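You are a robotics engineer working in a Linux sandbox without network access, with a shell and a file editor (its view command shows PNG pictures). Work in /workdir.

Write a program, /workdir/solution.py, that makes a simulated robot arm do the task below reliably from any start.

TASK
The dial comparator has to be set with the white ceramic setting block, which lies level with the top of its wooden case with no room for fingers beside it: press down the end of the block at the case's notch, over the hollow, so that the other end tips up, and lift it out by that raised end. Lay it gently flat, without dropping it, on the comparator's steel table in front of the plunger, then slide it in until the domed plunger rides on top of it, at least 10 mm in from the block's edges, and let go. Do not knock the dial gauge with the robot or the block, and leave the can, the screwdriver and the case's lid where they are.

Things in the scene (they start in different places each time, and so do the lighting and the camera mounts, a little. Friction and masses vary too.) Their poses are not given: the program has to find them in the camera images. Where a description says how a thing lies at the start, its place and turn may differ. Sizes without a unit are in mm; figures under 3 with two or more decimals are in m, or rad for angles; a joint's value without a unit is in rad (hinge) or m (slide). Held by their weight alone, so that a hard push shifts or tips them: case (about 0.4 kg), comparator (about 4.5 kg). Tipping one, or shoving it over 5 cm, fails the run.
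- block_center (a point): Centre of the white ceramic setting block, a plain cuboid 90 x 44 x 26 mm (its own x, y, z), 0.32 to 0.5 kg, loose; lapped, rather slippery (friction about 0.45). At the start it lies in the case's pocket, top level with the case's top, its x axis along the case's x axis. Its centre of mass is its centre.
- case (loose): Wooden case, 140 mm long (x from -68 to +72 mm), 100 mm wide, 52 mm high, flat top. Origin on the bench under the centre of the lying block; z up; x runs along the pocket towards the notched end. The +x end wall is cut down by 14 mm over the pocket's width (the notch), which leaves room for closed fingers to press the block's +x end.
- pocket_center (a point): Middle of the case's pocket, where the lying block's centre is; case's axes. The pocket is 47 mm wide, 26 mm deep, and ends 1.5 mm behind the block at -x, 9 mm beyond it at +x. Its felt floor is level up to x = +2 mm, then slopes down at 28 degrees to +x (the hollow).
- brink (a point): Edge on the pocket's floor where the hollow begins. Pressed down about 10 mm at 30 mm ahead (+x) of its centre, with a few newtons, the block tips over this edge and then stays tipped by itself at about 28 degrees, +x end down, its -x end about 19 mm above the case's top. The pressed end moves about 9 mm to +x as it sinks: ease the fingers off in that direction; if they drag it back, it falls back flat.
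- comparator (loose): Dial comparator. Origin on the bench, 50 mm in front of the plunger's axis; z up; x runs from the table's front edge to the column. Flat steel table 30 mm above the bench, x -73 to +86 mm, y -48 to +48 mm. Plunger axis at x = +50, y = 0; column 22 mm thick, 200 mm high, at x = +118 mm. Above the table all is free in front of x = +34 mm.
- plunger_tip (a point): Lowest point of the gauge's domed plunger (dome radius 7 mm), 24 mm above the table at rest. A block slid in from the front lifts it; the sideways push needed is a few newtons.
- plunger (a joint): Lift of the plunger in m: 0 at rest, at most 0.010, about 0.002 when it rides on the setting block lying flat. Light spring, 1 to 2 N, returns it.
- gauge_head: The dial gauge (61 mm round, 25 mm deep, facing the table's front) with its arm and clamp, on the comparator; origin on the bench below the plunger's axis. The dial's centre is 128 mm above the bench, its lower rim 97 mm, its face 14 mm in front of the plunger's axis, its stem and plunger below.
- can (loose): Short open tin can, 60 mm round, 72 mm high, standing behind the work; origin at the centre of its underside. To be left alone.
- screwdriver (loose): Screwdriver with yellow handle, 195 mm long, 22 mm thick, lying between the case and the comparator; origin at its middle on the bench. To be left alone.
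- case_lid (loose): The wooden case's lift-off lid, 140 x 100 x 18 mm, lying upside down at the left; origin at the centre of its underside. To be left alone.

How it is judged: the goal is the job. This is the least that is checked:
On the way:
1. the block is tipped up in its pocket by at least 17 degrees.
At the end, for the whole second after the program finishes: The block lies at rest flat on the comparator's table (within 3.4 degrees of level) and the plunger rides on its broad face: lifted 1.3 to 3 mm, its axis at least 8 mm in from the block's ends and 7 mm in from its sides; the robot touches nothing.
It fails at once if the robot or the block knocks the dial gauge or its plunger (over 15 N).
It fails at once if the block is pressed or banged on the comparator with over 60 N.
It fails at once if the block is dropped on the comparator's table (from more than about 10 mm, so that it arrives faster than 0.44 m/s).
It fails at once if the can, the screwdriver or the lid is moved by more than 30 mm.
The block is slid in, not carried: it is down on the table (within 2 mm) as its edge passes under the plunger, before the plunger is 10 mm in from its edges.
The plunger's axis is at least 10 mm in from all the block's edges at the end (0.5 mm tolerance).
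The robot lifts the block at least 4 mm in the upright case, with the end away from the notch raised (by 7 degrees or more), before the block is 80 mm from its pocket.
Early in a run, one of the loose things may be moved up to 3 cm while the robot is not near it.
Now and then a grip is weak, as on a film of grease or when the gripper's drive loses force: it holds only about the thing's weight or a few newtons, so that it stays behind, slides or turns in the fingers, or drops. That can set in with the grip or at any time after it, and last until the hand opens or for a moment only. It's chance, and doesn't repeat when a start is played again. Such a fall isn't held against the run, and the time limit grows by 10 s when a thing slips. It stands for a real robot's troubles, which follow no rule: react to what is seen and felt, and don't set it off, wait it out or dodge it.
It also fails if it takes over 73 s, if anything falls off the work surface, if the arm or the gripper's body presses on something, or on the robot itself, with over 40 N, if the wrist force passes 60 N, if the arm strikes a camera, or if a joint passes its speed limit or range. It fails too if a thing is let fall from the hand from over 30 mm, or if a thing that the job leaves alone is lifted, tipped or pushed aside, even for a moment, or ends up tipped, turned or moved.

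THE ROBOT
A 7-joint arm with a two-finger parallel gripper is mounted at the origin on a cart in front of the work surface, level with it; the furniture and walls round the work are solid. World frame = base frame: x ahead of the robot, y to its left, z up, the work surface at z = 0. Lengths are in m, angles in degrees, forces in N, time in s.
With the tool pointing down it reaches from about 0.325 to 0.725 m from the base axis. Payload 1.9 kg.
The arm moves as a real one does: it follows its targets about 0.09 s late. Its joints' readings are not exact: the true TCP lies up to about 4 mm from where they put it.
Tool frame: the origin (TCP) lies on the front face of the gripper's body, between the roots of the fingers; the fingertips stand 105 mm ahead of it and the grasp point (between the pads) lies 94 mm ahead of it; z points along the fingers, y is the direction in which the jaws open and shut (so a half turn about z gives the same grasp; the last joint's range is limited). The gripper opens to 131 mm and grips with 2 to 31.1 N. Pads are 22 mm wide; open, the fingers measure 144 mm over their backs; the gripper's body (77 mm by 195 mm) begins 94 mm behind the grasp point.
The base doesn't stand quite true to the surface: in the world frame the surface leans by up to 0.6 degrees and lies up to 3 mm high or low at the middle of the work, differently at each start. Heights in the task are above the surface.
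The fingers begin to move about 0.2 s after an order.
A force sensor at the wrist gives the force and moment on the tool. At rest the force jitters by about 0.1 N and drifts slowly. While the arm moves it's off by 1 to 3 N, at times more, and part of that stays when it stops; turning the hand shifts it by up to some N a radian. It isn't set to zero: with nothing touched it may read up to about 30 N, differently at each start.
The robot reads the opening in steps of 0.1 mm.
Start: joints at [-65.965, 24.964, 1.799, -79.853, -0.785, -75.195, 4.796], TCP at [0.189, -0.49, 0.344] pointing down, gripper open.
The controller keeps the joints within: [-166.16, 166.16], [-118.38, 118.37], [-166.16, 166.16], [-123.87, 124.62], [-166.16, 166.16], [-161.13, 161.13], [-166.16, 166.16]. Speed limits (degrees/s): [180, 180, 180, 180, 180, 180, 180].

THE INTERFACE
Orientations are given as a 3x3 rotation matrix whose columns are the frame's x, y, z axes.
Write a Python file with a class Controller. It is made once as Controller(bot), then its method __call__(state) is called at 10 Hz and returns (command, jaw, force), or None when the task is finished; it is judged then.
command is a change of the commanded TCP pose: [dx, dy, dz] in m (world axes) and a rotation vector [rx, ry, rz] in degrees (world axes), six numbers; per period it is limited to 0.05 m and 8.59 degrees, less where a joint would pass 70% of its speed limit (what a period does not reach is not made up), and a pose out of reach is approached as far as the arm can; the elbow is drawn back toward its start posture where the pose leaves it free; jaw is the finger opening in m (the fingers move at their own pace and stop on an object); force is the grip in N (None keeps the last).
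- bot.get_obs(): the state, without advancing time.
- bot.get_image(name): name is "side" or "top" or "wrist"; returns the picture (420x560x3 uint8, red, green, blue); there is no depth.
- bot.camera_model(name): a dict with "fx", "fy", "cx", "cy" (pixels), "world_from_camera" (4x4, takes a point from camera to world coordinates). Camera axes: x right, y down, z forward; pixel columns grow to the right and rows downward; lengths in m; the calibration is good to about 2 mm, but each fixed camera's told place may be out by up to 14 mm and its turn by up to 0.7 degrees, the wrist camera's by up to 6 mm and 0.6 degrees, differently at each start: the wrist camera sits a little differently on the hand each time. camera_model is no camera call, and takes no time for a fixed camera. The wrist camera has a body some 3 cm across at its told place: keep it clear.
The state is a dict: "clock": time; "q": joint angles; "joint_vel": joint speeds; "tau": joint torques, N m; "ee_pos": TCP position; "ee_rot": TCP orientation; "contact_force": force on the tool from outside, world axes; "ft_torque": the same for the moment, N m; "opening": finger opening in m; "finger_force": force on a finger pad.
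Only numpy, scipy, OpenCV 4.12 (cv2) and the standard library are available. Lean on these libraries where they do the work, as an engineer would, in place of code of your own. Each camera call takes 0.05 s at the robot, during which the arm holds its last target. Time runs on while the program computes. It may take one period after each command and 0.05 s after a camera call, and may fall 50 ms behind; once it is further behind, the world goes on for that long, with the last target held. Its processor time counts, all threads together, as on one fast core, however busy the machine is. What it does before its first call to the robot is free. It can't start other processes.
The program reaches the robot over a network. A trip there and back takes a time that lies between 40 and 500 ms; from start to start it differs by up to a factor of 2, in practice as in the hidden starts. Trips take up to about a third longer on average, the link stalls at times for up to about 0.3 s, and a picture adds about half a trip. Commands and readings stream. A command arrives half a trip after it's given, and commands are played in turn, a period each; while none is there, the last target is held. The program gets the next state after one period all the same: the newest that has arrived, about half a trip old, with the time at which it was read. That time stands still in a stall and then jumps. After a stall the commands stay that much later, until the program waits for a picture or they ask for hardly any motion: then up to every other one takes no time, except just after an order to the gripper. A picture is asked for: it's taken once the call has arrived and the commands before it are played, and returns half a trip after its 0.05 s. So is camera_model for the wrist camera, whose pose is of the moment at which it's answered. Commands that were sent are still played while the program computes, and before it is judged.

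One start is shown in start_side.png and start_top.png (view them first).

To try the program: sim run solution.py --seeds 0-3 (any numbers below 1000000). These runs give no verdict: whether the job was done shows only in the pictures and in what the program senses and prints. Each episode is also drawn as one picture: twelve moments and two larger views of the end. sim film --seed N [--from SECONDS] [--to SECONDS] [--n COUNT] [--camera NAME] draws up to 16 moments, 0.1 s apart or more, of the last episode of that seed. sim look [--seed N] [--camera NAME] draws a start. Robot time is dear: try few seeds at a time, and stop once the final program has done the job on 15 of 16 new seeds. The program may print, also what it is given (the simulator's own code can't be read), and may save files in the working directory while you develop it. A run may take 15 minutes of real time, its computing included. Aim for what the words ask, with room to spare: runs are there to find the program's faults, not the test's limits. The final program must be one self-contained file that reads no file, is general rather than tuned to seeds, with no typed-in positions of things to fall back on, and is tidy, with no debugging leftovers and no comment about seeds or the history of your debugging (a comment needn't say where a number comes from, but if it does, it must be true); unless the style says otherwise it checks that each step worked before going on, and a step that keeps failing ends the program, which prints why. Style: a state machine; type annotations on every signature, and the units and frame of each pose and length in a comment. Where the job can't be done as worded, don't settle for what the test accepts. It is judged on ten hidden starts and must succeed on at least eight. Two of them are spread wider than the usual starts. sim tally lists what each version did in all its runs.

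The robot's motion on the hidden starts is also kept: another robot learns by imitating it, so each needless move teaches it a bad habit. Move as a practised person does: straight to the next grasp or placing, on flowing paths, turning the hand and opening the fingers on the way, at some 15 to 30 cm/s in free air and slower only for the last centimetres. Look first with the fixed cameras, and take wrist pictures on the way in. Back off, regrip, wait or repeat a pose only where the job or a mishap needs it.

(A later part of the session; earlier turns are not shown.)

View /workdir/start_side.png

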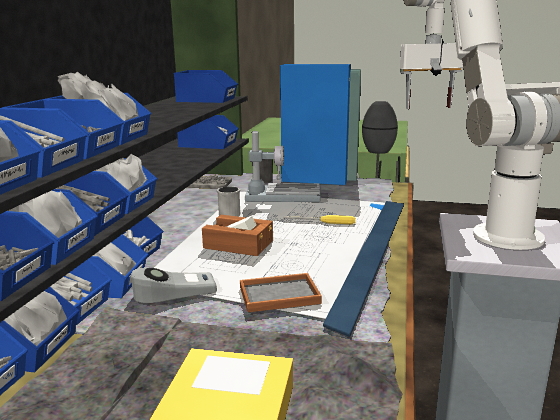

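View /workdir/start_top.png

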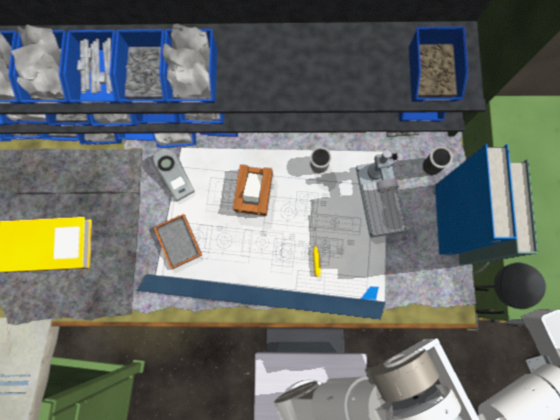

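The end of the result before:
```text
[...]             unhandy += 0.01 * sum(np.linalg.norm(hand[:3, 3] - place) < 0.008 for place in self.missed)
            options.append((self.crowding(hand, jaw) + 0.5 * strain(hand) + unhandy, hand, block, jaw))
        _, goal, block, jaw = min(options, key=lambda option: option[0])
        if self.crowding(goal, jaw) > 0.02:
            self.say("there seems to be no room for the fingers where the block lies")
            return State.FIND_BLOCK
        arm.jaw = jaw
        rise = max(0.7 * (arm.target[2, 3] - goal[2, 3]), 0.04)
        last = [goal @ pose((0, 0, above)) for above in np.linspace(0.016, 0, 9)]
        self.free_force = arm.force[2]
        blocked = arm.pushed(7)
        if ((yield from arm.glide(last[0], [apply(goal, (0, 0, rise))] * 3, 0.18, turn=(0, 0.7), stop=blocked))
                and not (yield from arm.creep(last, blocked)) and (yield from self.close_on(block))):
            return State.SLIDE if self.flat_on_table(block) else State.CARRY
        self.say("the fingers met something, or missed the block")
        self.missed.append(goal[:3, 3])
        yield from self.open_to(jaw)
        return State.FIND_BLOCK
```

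```bash
cd /workdir; sed -n '1,/^# -* the job/p' solution.py
```

```text
"""Take the ceramic setting block out of its case and slide it under the comparator's plunger.

The top camera gives rough places; the wrist camera, located against the finger pads, gives exact ones.
A block that lies level is pressed so that it tips; one that is seen to be tipped already is gripped at once.
Poses are 4x4 matrices. Lengths are in m, angles in degrees and forces in N.
"""
from __future__ import annotations

import itertools
from enum import Enum, auto
from functools import cached_property
from typing import Any, Callable, Generator, NamedTuple, Optional, Sequence

import cv2
import numpy as np
from scipy.interpolate import BPoly
from scipy.spatial.transform import Rotation

Array = np.ndarray
Detector = Callable[[Array, Array], Array]  # edge strength at pixel places, across the given normals

# ---------------------------------------------------------------- shapes (m)
BLOCK_HALF = np.array([0.045, 0.022, 0.013])  # m, block frame (origin at its centre)
CASE_LOW = np.array([-0.068, -0.050, 0.0])  # m, case frame
CASE_HIGH = np.array([0.072, 0.050, 0.052])  # m, case frame
CASE_BEVEL = np.array([0.0006, 0.0005, 0.0])  # m: its rounded edges make its outline this much smaller
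BRINK = np.array([0.002, 0.0, 0.026])  # m, case frame
POCKET_X = (-0.0465, 0.054)  # m, case frame: its end walls
HOLLOW_SLOPE = 28.0  # degrees
TABLE_Z = 0.030  # m, comparator frame
TABLE_X = (-0.073, 0.086)  # m, comparator frame
TABLE_HALF_Y = 0.048  # m, comparator frame
GROOVES_Y = (-0.036, -0.018, 0.0, 0.018, 0.036)  # m, comparator frame
FOOT_X = (-0.077, 0.140)  # m, comparator frame: the plate under the table
FOOT_HALF_Y = 0.054  # m, comparator frame
PLUNGER_X = 0.050  # m, comparator frame
GAUGE_LOW = np.array([0.034, -0.034, 0.094])  # m, comparator frame: box round the dial, arm and clamp
GAUGE_HIGH = np.array([0.140, 0.034, 0.162])  # m, comparator frame
FINGER_LENGTH = 0.105  # m, from the TCP to the fingertips along tool z
PAD_SIZE = np.array([0.020, 0.002, 0.062])  # m, tool axes: the red part as pictures show it
PAD_END = 0.102  # m, tool z at which the red part seems to end
PINCH = np.array([0.0, 0.0, 0.007])  # m, from the fingertips up the fingers: where a held block swivels
WORK_CENTRE = np.array([0.55, 0.0, 0.0])  # m, world: middle of the searched part of the bench
WORK_HALF = (0.20, 0.45)  # m, world x and y: half size of that part


# ---------------------------------------------------------------- poses
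def pose(xyz: Sequence[float] = (0, 0, 0), yaw: float = 0.0, pitch: float = 0.0, roll: float = 0.0) -> Array:
    """4x4 pose from a place (m) and turns (degrees); positive pitch lowers the +x end."""
    out = np.eye(4)
    out[:3, :3] = Rotation.from_euler("ZYX", [yaw, pitch, roll], degrees=True).as_matrix()
    out[:3, 3] = xyz
    return out


def nudge(step: Array) -> Array:
    """4x4 pose from a shift (m) and a rotation vector (rad)."""
    out = np.eye(4)
    out[:3, :3] = cv2.Rodrigues(step[3:])[0]
    out[:3, 3] = step[:3]
    return out


def shifts(xs: Sequence[float], ys: Sequence[float], zs: Sequence[float]) -> Array:
    """Unturned 4x4 poses on a grid of places (m)."""
    out = np.tile(np.eye(4), (len(xs) * len(ys) * len(zs), 1, 1))
    out[:, :3, 3] = list(itertools.product(xs, ys, zs))
    return out


def inv(frame: Array) -> Array:
    return np.linalg.inv(frame)


def apply(frame: Array, points: Any) -> Array:
    """Points (m) given in `frame`, expressed in its parent frame."""
    return np.asarray(points, float) @ frame[:3, :3].T + frame[:3, 3]


def yaw_of(frame: Array) -> float:
    """Heading (degrees) about z, read from the y axis so that pitch doesn't disturb it."""
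    return float(np.degrees(np.arctan2(-frame[0, 1], frame[1, 1])))


def pitch_of(frame: Array) -> float:
    """Degrees by which the frame's +x end hangs down."""
    return float(np.degrees(np.arctan2(-frame[2, 0], frame[2, 2])))


def corners(low: Array, high: Array) -> Array:
    """The eight corners (m) of a box, in the frame of `low` and `high`."""
    return np.array(list(itertools.product(*zip(low, high))))


def block_in_pocket(tilt: float, slide: float) -> Array:
    """Block pose (m, case frame), tipped `tilt` degrees over the brink and slid up to `slide` m towards the end wall."""
    angle = np.radians(tilt)
    room = (POCKET_X[1] - BRINK[0] - 2 * BLOCK_HALF[2] * np.sin(angle)) / np.cos(angle) - BLOCK_HALF[0] + BRINK[0]
    return pose(BRINK, pitch=tilt) @ pose((min(slide, room) - BRINK[0], 0, BLOCK_HALF[2]))


# ---------------------------------------------------------------- pictures
def sample(image: Array, uv: Array) -> Array:
    """Bilinear samples at a 2-D array of pixel places; zero outside the picture."""
    return cv2.remap(image, uv.astype(np.float32), None, cv2.INTER_LINEAR)


def square(size: int) -> Array:
    return np.ones((size, size), np.uint8)


def dark_lines(image: Array) -> Array:
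    return cv2.morphologyEx(image, cv2.MORPH_BLACKHAT, square(5))


class View:
    """A picture with its camera; `camera` is the camera's pose (m, world)."""

    def __init__(self, image: Array, model: dict[str, Any], camera: Array) -> None:
        self.image = image
        self.camera = camera
        self.matrix = np.array([[model["fx"], 0, model["cx"]], [0, model["fy"], model["cy"]], [0, 0, 1]])
        self.clear = np.ones(image.shape[:2], np.float32)  # 0 where something known is in the way

    @cached_property
    def channels(self) -> tuple[Array, Array, Array, Array]:
        """Red, green, blue and their sum."""
        red, green, blue = cv2.split(cv2.GaussianBlur(self.image.astype(np.float32), (0, 0), 0.6))
        return red, green, blue, red + green + blue + 12.0

    @cached_property
    def light(self) -> Array:
        return np.log(self.channels[3])

    @cached_property
    def warmth(self) -> Array:
        """Yellow against blue, which shadows leave much as it is."""
        red, green, blue, total = self.channels
        return (red + green - 2 * blue) / total

    @cached_property
    def rubber(self) -> Array:
        """1 on the red finger pads, 0 elsewhere."""
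        red, green, blue, total = self.channels
        return np.clip(((red - 2 * green + blue) / total - 0.06) / 0.10, 0, 1)

    @cached_property
    def wood(self) -> Array:
        """1 on orange wood, 0 on grey, white and yellow things."""
        red, green, blue, total = self.channels
        return np.clip(np.minimum(red - green, 2 * (green - blue)) / total / 0.11, 0, 1)

    @cached_property
    def coloured(self) -> Array:
        """1 on and just beside wood and yellow things."""
        return cv2.dilate(((self.warmth > 0.25) & (self.rubber < 0.5)).astype(np.float32), square(7))

    @cached_property
    def grain(self) -> Array:
        """Direction of edges, even faint ones, as cosine and sine of twice the angle; printed lines are left out."""
        xx, xy, yy = np.zeros((3, *self.light.shape), np.float32)
        for image in (self.light / 0.012, self.warmth / 0.004):
            dx, dy = (cv2.Sobel(image, cv2.CV_32F, *order, scale=1 / 8) for order in ((1, 0), (0, 1)))
            xx, xy, yy = xx + dx * dx, xy + dx * dy, yy + dy * dy
        xx, xy, yy = (cv2.GaussianBlur(part, (0, 0), 1.0) for part in (xx, xy, yy))
        energy = xx + yy + 1e-6
        crest = np.sqrt(energy / cv2.dilate(energy, square(5)))
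        ink = cv2.dilate(np.clip(dark_lines(self.warmth) / 0.01, 0, 1) * self.lines, square(3))
        weight = crest * (1 - ink) / (energy + 4 * np.median(energy[::4, ::4]).clip(0.01, 0.1))
        return cv2.merge([(xx - yy) * weight, 2 * xy * weight])

    @cached_property
    def lines(self) -> Array:
        """1 on thin dark lines, such as print and grooves."""
        return np.clip(dark_lines(self.light) / 0.04 - 0.5, 0, 1)

    @cached_property
    def marks(self) -> Array:
        """1 on what can't be a face of the plain white block: lines, speckle and colour."""
        return np.maximum(self.lines, np.clip(np.abs(self.warmth - 0.04) / 0.04 - 3, 0, 1))

    def edge(self, uv: Array, normal: Array) -> Array:
        """Edge detector: up to 1 where an edge of either polarity lies across the normal at a pixel place."""
        grain = sample(self.grain, uv)
        x, y = np.moveaxis(normal, -1, 0)
        return grain[..., 0] * (x * x - y * y) + grain[..., 1] * 2 * x * y

    def project(self, points: Array) -> Array:
        """Pixel places of points (m, world)."""
        seen = apply(inv(self.camera), points) @ self.matrix.T
        return seen[..., :2] / np.maximum(seen[..., 2:], 1e-3)

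    def hide(self, points: Array, margin: int = 4) -> None:
        """Ignore the pixels within `margin` of the convex hull of points (m, world)."""
        hull = cv2.convexHull(np.clip(self.project(points), -4000, 4000).astype(np.int32))
        cv2.fillConvexPoly(self.clear, hull, 0.0)
        cv2.polylines(self.clear, [hull], True, 0.0, 2 * margin)

    def flatten(self, image: Array, plane: Array, half: tuple[int, int], cell: float) -> Array:
        """`image` on the xy plane of `plane` (m, world): rows along x, columns along y, `cell` m each."""
        grid = np.array([[0, cell, -half[0] * cell], [cell, 0, -half[1] * cell], [0, 0, 0], [0, 0, 1]])
        warp = self.matrix @ (inv(self.camera) @ plane)[:3] @ grid
        size = (2 * half[1] + 1, 2 * half[0] + 1)
        return cv2.warpPerspective(image, warp, size, flags=cv2.INTER_LINEAR | cv2.WARP_INVERSE_MAP)


# ---------------------------------------------------------------- fitting outlines
def box_edges(low: Array, high: Array, count: int) -> tuple[Array, Array, Array]:
    """Points (m, box frame) on a box's edges, with the outward normals of the two faces meeting at each."""
    points, first, second = [], [], []
    for axis, side_a, side_b in itertools.product(range(3), (-1, 1), (-1, 1)):
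        a, b = np.eye(3)[(axis + 1) % 3] * side_a, np.eye(3)[(axis + 2) % 3] * side_b
        number = max(2, round(count * (high - low)[axis] / max(high - low)))
        for share in (np.arange(number) + 0.5) / number * 1.8 - 0.9:
            points.append((low + high) / 2 + (high - low) / 2 * (a + b + share * np.eye(3)[axis]))
            first.append(a)
            second.append(b)
    return np.array(points), np.array(first), np.array(second)


def outline(view: View, frame: Array, low: Array, high: Array, count: int) -> tuple[Array, Array]:
    """Points on the silhouette of a box at `frame` (m, world) and their edges' directions (box frame)."""
    points, first, second = box_edges(low, high, count)
    sight = apply(inv(frame), view.camera[:3, 3]) - points
    sees_first, sees_second = (sight * first).sum(1) > 0, (sight * second).sum(1) > 0
    along = np.cross(first, second) * np.where(sees_first, 1, -1)[:, None]
    keep = sees_first != sees_second
    return points[keep], along[keep]


def normals(view: View, points: Array, along: Array) -> tuple[Array, Array]:
    """Pixel places of edge points (m, world) and the unit normals there, outward on a silhouette."""
    uv = view.project(points)
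    step = view.project(points + 0.001 * along) - uv
    step /= np.linalg.norm(step, axis=-1, keepdims=True) + 1e-9
    return uv, np.stack([-step[..., 1], step[..., 0]], axis=-1)


def falling(image: Array) -> Detector:
    """Edge detector: how much `image` drops along the normal."""
    def detector(uv: Array, normal: Array) -> Array:
        return sample(image, uv - normal) - sample(image, uv + normal)
    return detector


def falling_share(image: Array, least: float) -> Detector:
    """Like `falling`, but as a share of the nearby maximum (at least `least`), so that shade doesn't matter."""
    peak = np.maximum(cv2.dilate(image, square(9)), least)

    def detector(uv: Array, normal: Array) -> Array:
        return falling(image)(uv, normal) / np.maximum(sample(peak, uv), least)
    return detector


class Edges(NamedTuple):
    """Edges of a model that one picture should show."""
    view: View
    points: Array  # m, model frame
    along: Array  # unit directions, model frame
    detector: Detector
    floor: float  # least strength that counts as an edge


def match(edges: Edges, frame: Array, steps: Array, reach: int) -> tuple[Array, Array, Array, Array]:
    """Search `reach` pixels across each edge of a model at `frame` (m, world).

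    Returns per point: the offset found (pixels), whether there was an edge, whether the point is in plain sight,
    and its offset's change for each of `steps` (m and rad, model frame).
    """
    view = edges.view
    uv, normal = normals(view, apply(frame, edges.points), edges.along @ frame[:3, :3].T)
    offsets = np.arange(-reach, reach + 0.1, 0.5)
    line = uv[:, None] + offsets[:, None] * normal[:, None]
    clear = sample(view.clear, line) > 0.99
    strength = edges.detector(line, normal[:, None]) * clear
    best = np.argmax(strength * (1 - 0.5 * (offsets / reach) ** 2), axis=1)
    top = strength[np.arange(len(uv)), best]
    peak = np.clip(strength - 0.6 * top[:, None], 0, None) * (np.abs(offsets - offsets[best, None]) <= 1.5)
    slope = [((view.project(apply(frame @ nudge(step / 100), edges.points)) - uv) * normal).sum(1) for step in steps]
    return peak @ offsets / (peak.sum(1) + 1e-9), top > edges.floor, clear[:, len(offsets) // 2], 100 * np.array(slope).T


def snap(frame: Array, sightings: Sequence[Edges], spread: Sequence[float],
         reaches: Sequence[int]) -> tuple[Array, float]:
    """Refine `frame` (m, world) so that the model's edges fall on those in the pictures.

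    `spread` is the prior's deviation along and about the frame's own axes (m, degrees); `reaches` are the
    search distances (pixels) of the rounds. Also returns the share of visible points that found their edge.
    """
    sigma = np.r_[spread[:3], np.radians(spread[3:])]
    state, share = np.zeros(6), 0.0
    for reach in reaches:
        matches = [match(edges, frame @ nudge(state * sigma), np.diag(sigma), reach) for edges in sightings]
        miss, found, visible, slope = (np.concatenate(part) for part in zip(*matches))
        step = np.zeros(6)
        for width in (reach, reach / 2, reach / 4):
            weight = found / (1 + ((miss - slope @ step) / max(width, 0.7)) ** 2) ** 2
            step = np.linalg.solve(slope.T * weight @ slope + np.eye(6), slope.T * weight @ miss - state)
        state += step
        share = float((found & visible & (np.abs(miss - slope @ step) < 1.5)).sum() / max(visible.sum(), 12))
    return frame @ nudge(state * sigma), share


def pad_boxes(opening: float) -> list[tuple[Array, Array]]:
    """Low and high corners (m, tool frame) of the two pads at a jaw opening (m)."""
    return [(np.array([-PAD_SIZE[0] / 2, y, PAD_END - PAD_SIZE[2]]),
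             np.array([PAD_SIZE[0] / 2, y + PAD_SIZE[1], PAD_END]))
            for y in (opening / 2, -opening / 2 - PAD_SIZE[1])]


def calibrate_mount(view: View, tool: Array, opening: float) -> tuple[Array, float]:
    """The wrist camera's pose (m, tool frame) that puts the pads where they are seen, and the fit's share."""
< truncated lines 313-401 >
...ight, uv + 2.5 * normal))
                - sample(view.light, uv))

    points = np.array([(x, y, TABLE_Z) for x in np.linspace(-0.066, 0.05, 16) for y in GROOVES_Y])
    grooves = Edges(view, points, np.array([[1.0, 0, 0]]), dark_line, 0.03)
    comparator, share = snap(comparator, [grooves], (1e-5, 0.003, 0.005, 0.1, 0.1, 2), (6, 4, 3))
    points = np.array([(TABLE_X[0], y, TABLE_Z) for y in np.linspace(-0.044, 0.044, 24)])
    front = Edges(view, points, np.array([[0, 1.0, 0]]), falling(view.light), 0.05)
    comparator, _ = snap(comparator, [front], (0.003, 1e-5, 1e-5, 0.01, 0.01, 0.01), (10, 5))
    return comparator, share


# ---------------------------------------------------------------- finding the block
BLOCK_EDGES = box_edges(-BLOCK_HALF, BLOCK_HALF, 14)
BLOCK_INSIDE = np.array(list(itertools.product(np.linspace(-0.039, 0.039, 11), np.linspace(-0.017, 0.017, 7),
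                                               (-0.008, 0.008))))  # m, block frame


def facing(view: View, frames: Array) -> Array:
    """Which of the block's edge points the camera sees, for block poses `frames` (m, world)."""
    points, first, second = BLOCK_EDGES
    sight = (np.linalg.inv(frames) @ view.camera[:, 3])[..., None, :3] - points
    return ((sight * first).sum(-1) > 0) | ((sight * second).sum(-1) > 0)


def rate_block(view: View, frames: Array) -> Array:
    """How well the picture shows the block, sharp-edged and blank, at each of `frames` (m, world); at most 1."""
    points, first, second = BLOCK_EDGES
    turned, places = frames[:, :3, :3].transpose(0, 2, 1), frames[:, None, :3, 3]
    uv, normal = normals(view, points @ turned + places, np.cross(first, second) @ turned)
    shown = sample(view.clear, uv) * facing(view, frames)
    edges = (view.edge(uv, normal) * shown).sum(1) / (shown.sum(1) + 6)
    uv = view.project(BLOCK_INSIDE @ turned + places)
    shown = sample(view.clear, uv)
    return edges - 2 * (sample(view.marks, uv) * shown).sum(1) / (shown.sum(1) + 6)


def fit_block(views: Sequence[View], guesses: Sequence[Array], spread: Sequence[float],
              reaches: Sequence[int] = (5, 3, 3)) -> tuple[Array, float]:
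    """The best of `guesses` (m, world), refined within `spread` (m, degrees), and its rating."""
    points, first, second = BLOCK_EDGES
    block = guesses[int(np.argmax(sum(rate_block(view, np.array(guesses)) for view in views)))]
    sightings = []
    for view in views:
        shown = facing(view, block)
        sightings.append(Edges(view, points[shown], np.cross(first, second)[shown], view.edge, 0.35))
    block, _ = snap(block, sightings, spread, reaches)
    return block, float(np.mean([rate_block(view, block[None]) for view in views]))


def block_in_case(view: View, case: Array) -> tuple[Array, float]:
    """Pose (m, case frame) of the block in the pocket, level, tipped or wedged part way, and the share of its top's edges seen."""
    points, first, second = box_edges(-BLOCK_HALF, BLOCK_HALF, 20)
    on_top = (first + second)[:, 2] > 0
    along = np.cross(first, second) * np.where(first[:, 2] > 0, 1, -1)[:, None]
    top = Edges(view, points[on_top], along[on_top], falling_share(view.channels[2], 20), 0.12)
    fits = []
    for tilt, slide in ((0, 0), (7, 0.01), (14, 0.01), (21, 0.01), (HOLLOW_SLOPE, 0.01)):
        block, share = snap(case @ block_in_pocket(tilt, slide), [top], (0.001, 0.001, 0.0001, 0.05, 0.1, 0.5), (4, 3))
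        strength = top.detector(*normals(view, apply(block, top.points)[None], top.along @ block[:3, :3].T))
        stable = tilt in (0, HOLLOW_SLOPE)
        fits.append((strength.clip(0).mean() + 0.02 * stable, inv(case) @ block, share))
    _, block, share = max(fits, key=lambda fit: fit[0])
    face = view.project(apply(case @ block, BLOCK_INSIDE * [1, 0.8, 0] + [0, 0, BLOCK_HALF[2]]))
    speckled = sample(view.marks, face[None]).mean() > 0.12  # that is the felt of an empty pocket
    return block, 0.0 if speckled else share


def block_in_hand(view: View, hand: Array, expected: Array) -> tuple[Array, float]:
    """Pose (m, hand frame) of the held block, which may have turned or slid from `expected` (m, hand frame)."""
    block, rating = fit_block([view], [hand @ expected], (0.002, 0.001, 0.001, 0.3, 2.5, 0.5), (6, 4, 3, 3))
    if rating < 0.5:
        slides = shifts(np.arange(-0.008, 0.013, 0.004), [0], np.arange(-0.018, 0.007, 0.003))
        turns = [pose(PINCH, pitch=turn) @ pose(-PINCH) @ expected
                 for turn in np.arange(-9, 96 - pitch_of(hand @ expected), 3)]
        guesses = (hand @ slides[:, None] @ np.array(turns)).reshape(-1, 4, 4)
        other, other_rating = fit_block([view], guesses, (0.004, 0.001, 0.004, 0.5, 4, 0.5))
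        if other_rating > rating + 0.12:
            block, rating = other, other_rating
    return inv(hand) @ block, rating


def reared_block(views: Sequence[View], case: Array) -> tuple[Array, float]:
    """Pose (m, world) and rating of the block standing or leaning on one end in the pocket."""
    guesses = []
    for pitch in range(36, 146, 4):
        turned = pose(pitch=pitch)
        x, _, z = apply(turned, corners(-BLOCK_HALF, BLOCK_HALF)).T
        for place in np.arange(POCKET_X[0], POCKET_X[1], 0.003) - x[z.argmin()]:
            floor = BRINK[2] - np.tan(np.radians(HOLLOW_SLOPE)) * np.maximum(x + place - BRINK[0], 0)
            guesses.append(case @ shifts([place], [0], [(floor - z).max()])[0] @ turned)
    return fit_block(views, guesses, (0.004, 0.002, 0.004, 2, 4, 2))


def blank_rectangles(view: View, centre: Array, half: tuple[float, float], face: Array) -> list[Array]:
    """Poses (m, world) of the two best blank, sharp-edged rectangles of half size `face` (m) at `centre`'s height."""
    cell = 0.002  # m
    grain = cv2.GaussianBlur(view.grain * view.clear[..., None], (0, 0), 1.0)

    def score(plane: Array, cells: tuple[int, int]) -> Array:
        x, y = normals(view, plane[:3, 3], plane[:3, 0])[1]
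        across = view.flatten(grain @ np.float32([x * x - y * y, 2 * x * y]), plane, cells, cell)
        sides = box_mean(across, cell, (-face[0], face[0]), (0, 0))
        ends = box_mean(-across, cell, (0, 0), (-face[1], face[1]))
        marks = box_mean(view.flatten(view.marks * view.clear, plane, cells, cell), cell,
                         (0.004 - face[0], face[0] - 0.004), (0.004 - face[1], face[1] - 0.004))
        return sum(0.3 * shifted(sides, cell, 0, side * face[1]) + 0.2 * shifted(ends, cell, side * face[0], 0)
                   for side in (-1, 1)) - 2 * marks

    found = [frame for frame, _ in sweep(score, centre, half, np.arange(-90, 90, 5), cell, 0.05)]
    return [found[0], *[frame for frame in found if np.linalg.norm(frame[:3, 3] - found[0][:3, 3]) > 0.02][:1]]


def loose_block(views: Sequence[View], areas: Sequence[tuple[Array, tuple[float, float]]],
                floors: Callable[[Array], Array]) -> tuple[Array, float]:
    """Pose (m, world) and rating of the block lying any way up in one of `areas`.

    An area is a level surface, given by its centre (m, world) and its half size along x and y (m).
    `floors` gives the height (m, world) of whatever lies under points (m, world).
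    """
    rests = [(0, 0), (0, 90), (90, 0), (14, 0), (28, 0), (42, 0)]  # degrees of pitch and roll
    fits = []
    for (centre, half), (pitch, roll) in itertools.product(areas, rests):
        lying = pose(pitch=pitch, roll=roll)
        height = apply(lying, corners(-BLOCK_HALF, BLOCK_HALF))[:, 2].max()  # m, of its centre
        up = int(np.abs(lying[2, :3]).argmax())
        rise = BLOCK_HALF[up] * abs(lying[2, up])  # m, from its centre to that of its upper face
        face = np.sort(np.delete(BLOCK_HALF * np.linalg.norm(lying[:2, :3], axis=0), up))[::-1]
        leaning = pitch % 90 > 0
        spread = (0.004, 0.004, 0.004, 5, 6, 4) if leaning else np.r_[
            np.where(np.arange(3) == up, 0.0015, 0.004), np.where(np.arange(3) == up, 4, 0.5)]
        for frame in blank_rectangles(views[-1], centre + (0, 0, height + rise), half, face):
            for turn in (0, 180) if leaning else (90 * (pitch == 90),):
                guess = frame @ pose(yaw=turn) @ lying @ pose(-np.eye(3)[up] * BLOCK_HALF[up] * np.sign(lying[2, up]))
                block, rating = fit_block(views, [guess], spread, (8, 5, 3, 3))
                gap = block[2, 3] - height - floors(block[:3, 3])  # m, from its lowest edge to what is under its centre
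                fits.append((block, rating - 0.04 * leaning - 0.15 * (gap > 0.012 or (gap < -0.012 and not leaning))))
    return max(fits, key=lambda fit: fit[1])


# ---------------------------------------------------------------- the arm
# "Hand" poses (m, world) have their origin between the fingertips, y along the jaws and z up the fingers.
PERIOD = 0.1  # s
TOOL_IN_HAND = pose((0, 0, FINGER_LENGTH), roll=180)
FREE_SPEED = 0.28  # m/s
ACCELERATION = 0.7  # m/s^2
TURN_RADIUS = 0.28  # m of path that a radian of turning counts as
HOLD = np.zeros(6)

Steps = Generator[Array, None, Any]


class Arm:
    """Streams the hand along smooth paths, and gives the senses in the hand's terms."""

    def __init__(self, bot: Any) -> None:
        self.bot = bot
        self.state: dict[str, Any] = bot.get_obs()
        self.target = self.hand  # m, world: where the hand has been sent
        self.jaw: float = self.state["opening"]  # m
        self.grip = 31.0  # N
        self.lens = bot.camera_model("wrist")
        self.mount = inv(self.tool) @ self.lens["world_from_camera"]  # m, tool frame: the wrist camera

    @property
    def tool(self) -> Array:
        """Measured TCP pose (m, world)."""
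        out = np.eye(4)
        out[:3, :3], out[:3, 3] = self.state["ee_rot"], self.state["ee_pos"]
        return out

    @property
    def hand(self) -> Array:
        """Measured hand pose (m, world)."""
        return self.tool @ inv(TOOL_IN_HAND)

    @property
    def force(self) -> Array:
        """Wrist force (N, world axes), with the sensor's unknown offset."""
        return np.asarray(self.state["contact_force"], float)

    def step(self, goal: Array) -> Array:
        """The command that sends the hand to `goal` (m, world)."""
        old, new = self.target @ TOOL_IN_HAND, goal @ TOOL_IN_HAND
        self.target = goal
        turn = Rotation.from_matrix(new[:3, :3] @ old[:3, :3].T).as_rotvec(degrees=True)
        return np.r_[new[:3, 3] - old[:3, 3], turn]

    def path(self, goal: Array, via: Sequence[Array], speed: float, arrive: float,
             turn: tuple[float, float]) -> list[Array]:
        """Hand poses (m, world), a period apart, on a Bezier curve to `goal` shaped by `via` (m, world).

        The speed (m/s) rises to `speed` and falls to `arrive`; the hand turns during the share `turn` of the way.
        """
        start = self.target
        curve = BPoly(np.array([start[:3, 3], *via, goal[:3, 3]])[:, None], [0, 1])(np.linspace(0, 1, 200))
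        rotation = Rotation.from_matrix(goal[:3, :3] @ start[:3, :3].T).as_rotvec()
        gaps = np.linalg.norm(np.diff(curve, axis=0), axis=1) + 1e-7
        turned = np.clip((np.r_[0, np.cumsum(gaps)] / gaps.sum() - turn[0]) / (turn[1] - turn[0]), 0, 1)
        turned = 0.5 * turned + 0.5 * turned ** 2 * (3 - 2 * turned)
        gaps = np.maximum(gaps, np.diff(turned) * np.linalg.norm(rotation) * TURN_RADIUS)
        way = np.cumsum(gaps) - gaps / 2
        speeds = np.minimum(speed, np.sqrt(np.minimum(2 * ACCELERATION * way,
                                                      2 * ACCELERATION * (gaps.sum() - way) + arrive ** 2)))
        times = np.r_[0, np.cumsum(gaps / speeds)]
        ticks = np.linspace(0, times[-1], int(np.ceil(times[-1] / PERIOD)) + 1)[1:]
        index = np.interp(ticks, times, np.arange(len(times)))
        index = (np.r_[0, index] + np.r_[index, index[-1]]) / 2
        poses = []
        for at in index:
            frame = np.eye(4)
            share = np.interp(at, np.arange(len(times)), turned)
            frame[:3, :3] = Rotation.from_rotvec(rotation * share).as_matrix() @ start[:3, :3]
            frame[:3, 3] = [np.interp(at, np.arange(len(times)), column) for column in curve.T]
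            poses.append(frame)
        return poses

    def follow(self, poses: Sequence[Array], stop: Optional[Callable[[], bool]] = None) -> Steps:
        """Go through hand poses (m, world), one a period; returns False if `stop` cut the move short."""
        for frame in poses:
            if stop is not None and stop():
                return False
            yield self.step(frame)
        return True

    def glide(self, goal: Array, via: Sequence[Array] = (), speed: float = FREE_SPEED, arrive: float = 0.0,
              turn: tuple[float, float] = (0.0, 1.0), stop: Optional[Callable[[], bool]] = None) -> Steps:
        """Follow the `path` to `goal` (m, world)."""
        return self.follow(self.path(goal, via, speed, arrive, turn), stop)

    def settle(self) -> Steps:
        """Hold until the arm has nearly caught up with its target."""
        yield HOLD
        for _ in range(10):
            if np.abs(self.state["joint_vel"]).max() < 4.5:
                return
            yield HOLD

    def pushed(self, limit: float) -> Callable[[], bool]:
        """A test for whether the wrist force has changed by over `limit` N from now."""
        start = self.force
        return lambda: bool(np.linalg.norm(self.force - start) > limit)

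    def creep(self, poses: Sequence[Array], felt: Callable[[], bool]) -> Steps:
        """Go down through `poses` (m, world), never far below the measured hand; True as soon as `felt`."""
        for frame in poses:
            for _ in range(8):
                if felt():
                    return True
                if self.hand[2, 3] - self.target[2, 3] < 0.003:
                    break
                yield HOLD
            yield self.step(frame)
        return felt()

    def look_fixed(self, name: str) -> View:
        model = self.bot.camera_model(name)
        return View(self.bot.get_image(name), model, np.asarray(model["world_from_camera"]))

    def look_wrist(self) -> View:
        """A wrist picture, with the fingers masked out. The arm is at rest, so its target is set to its reading."""
        image = self.bot.get_image("wrist")
        self.state = self.bot.get_obs()
        self.target = self.hand
        view = View(image, self.lens, self.tool @ self.mount)
        for side in (-1, 1):
            inner = side * self.state["opening"] / 2
            tip = corners(np.array([-0.011, inner, 0.0]), np.array([0.011, inner + side * 0.007, 0.0]))
            root = corners(np.array([-0.013, inner, 0.1]), np.array([0.013, inner + side * 0.014, 0.1]))
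            view.hide(apply(self.hand, np.vstack([tip, root])), 2)
        return view


# ---------------------------------------------------------------- the job
```

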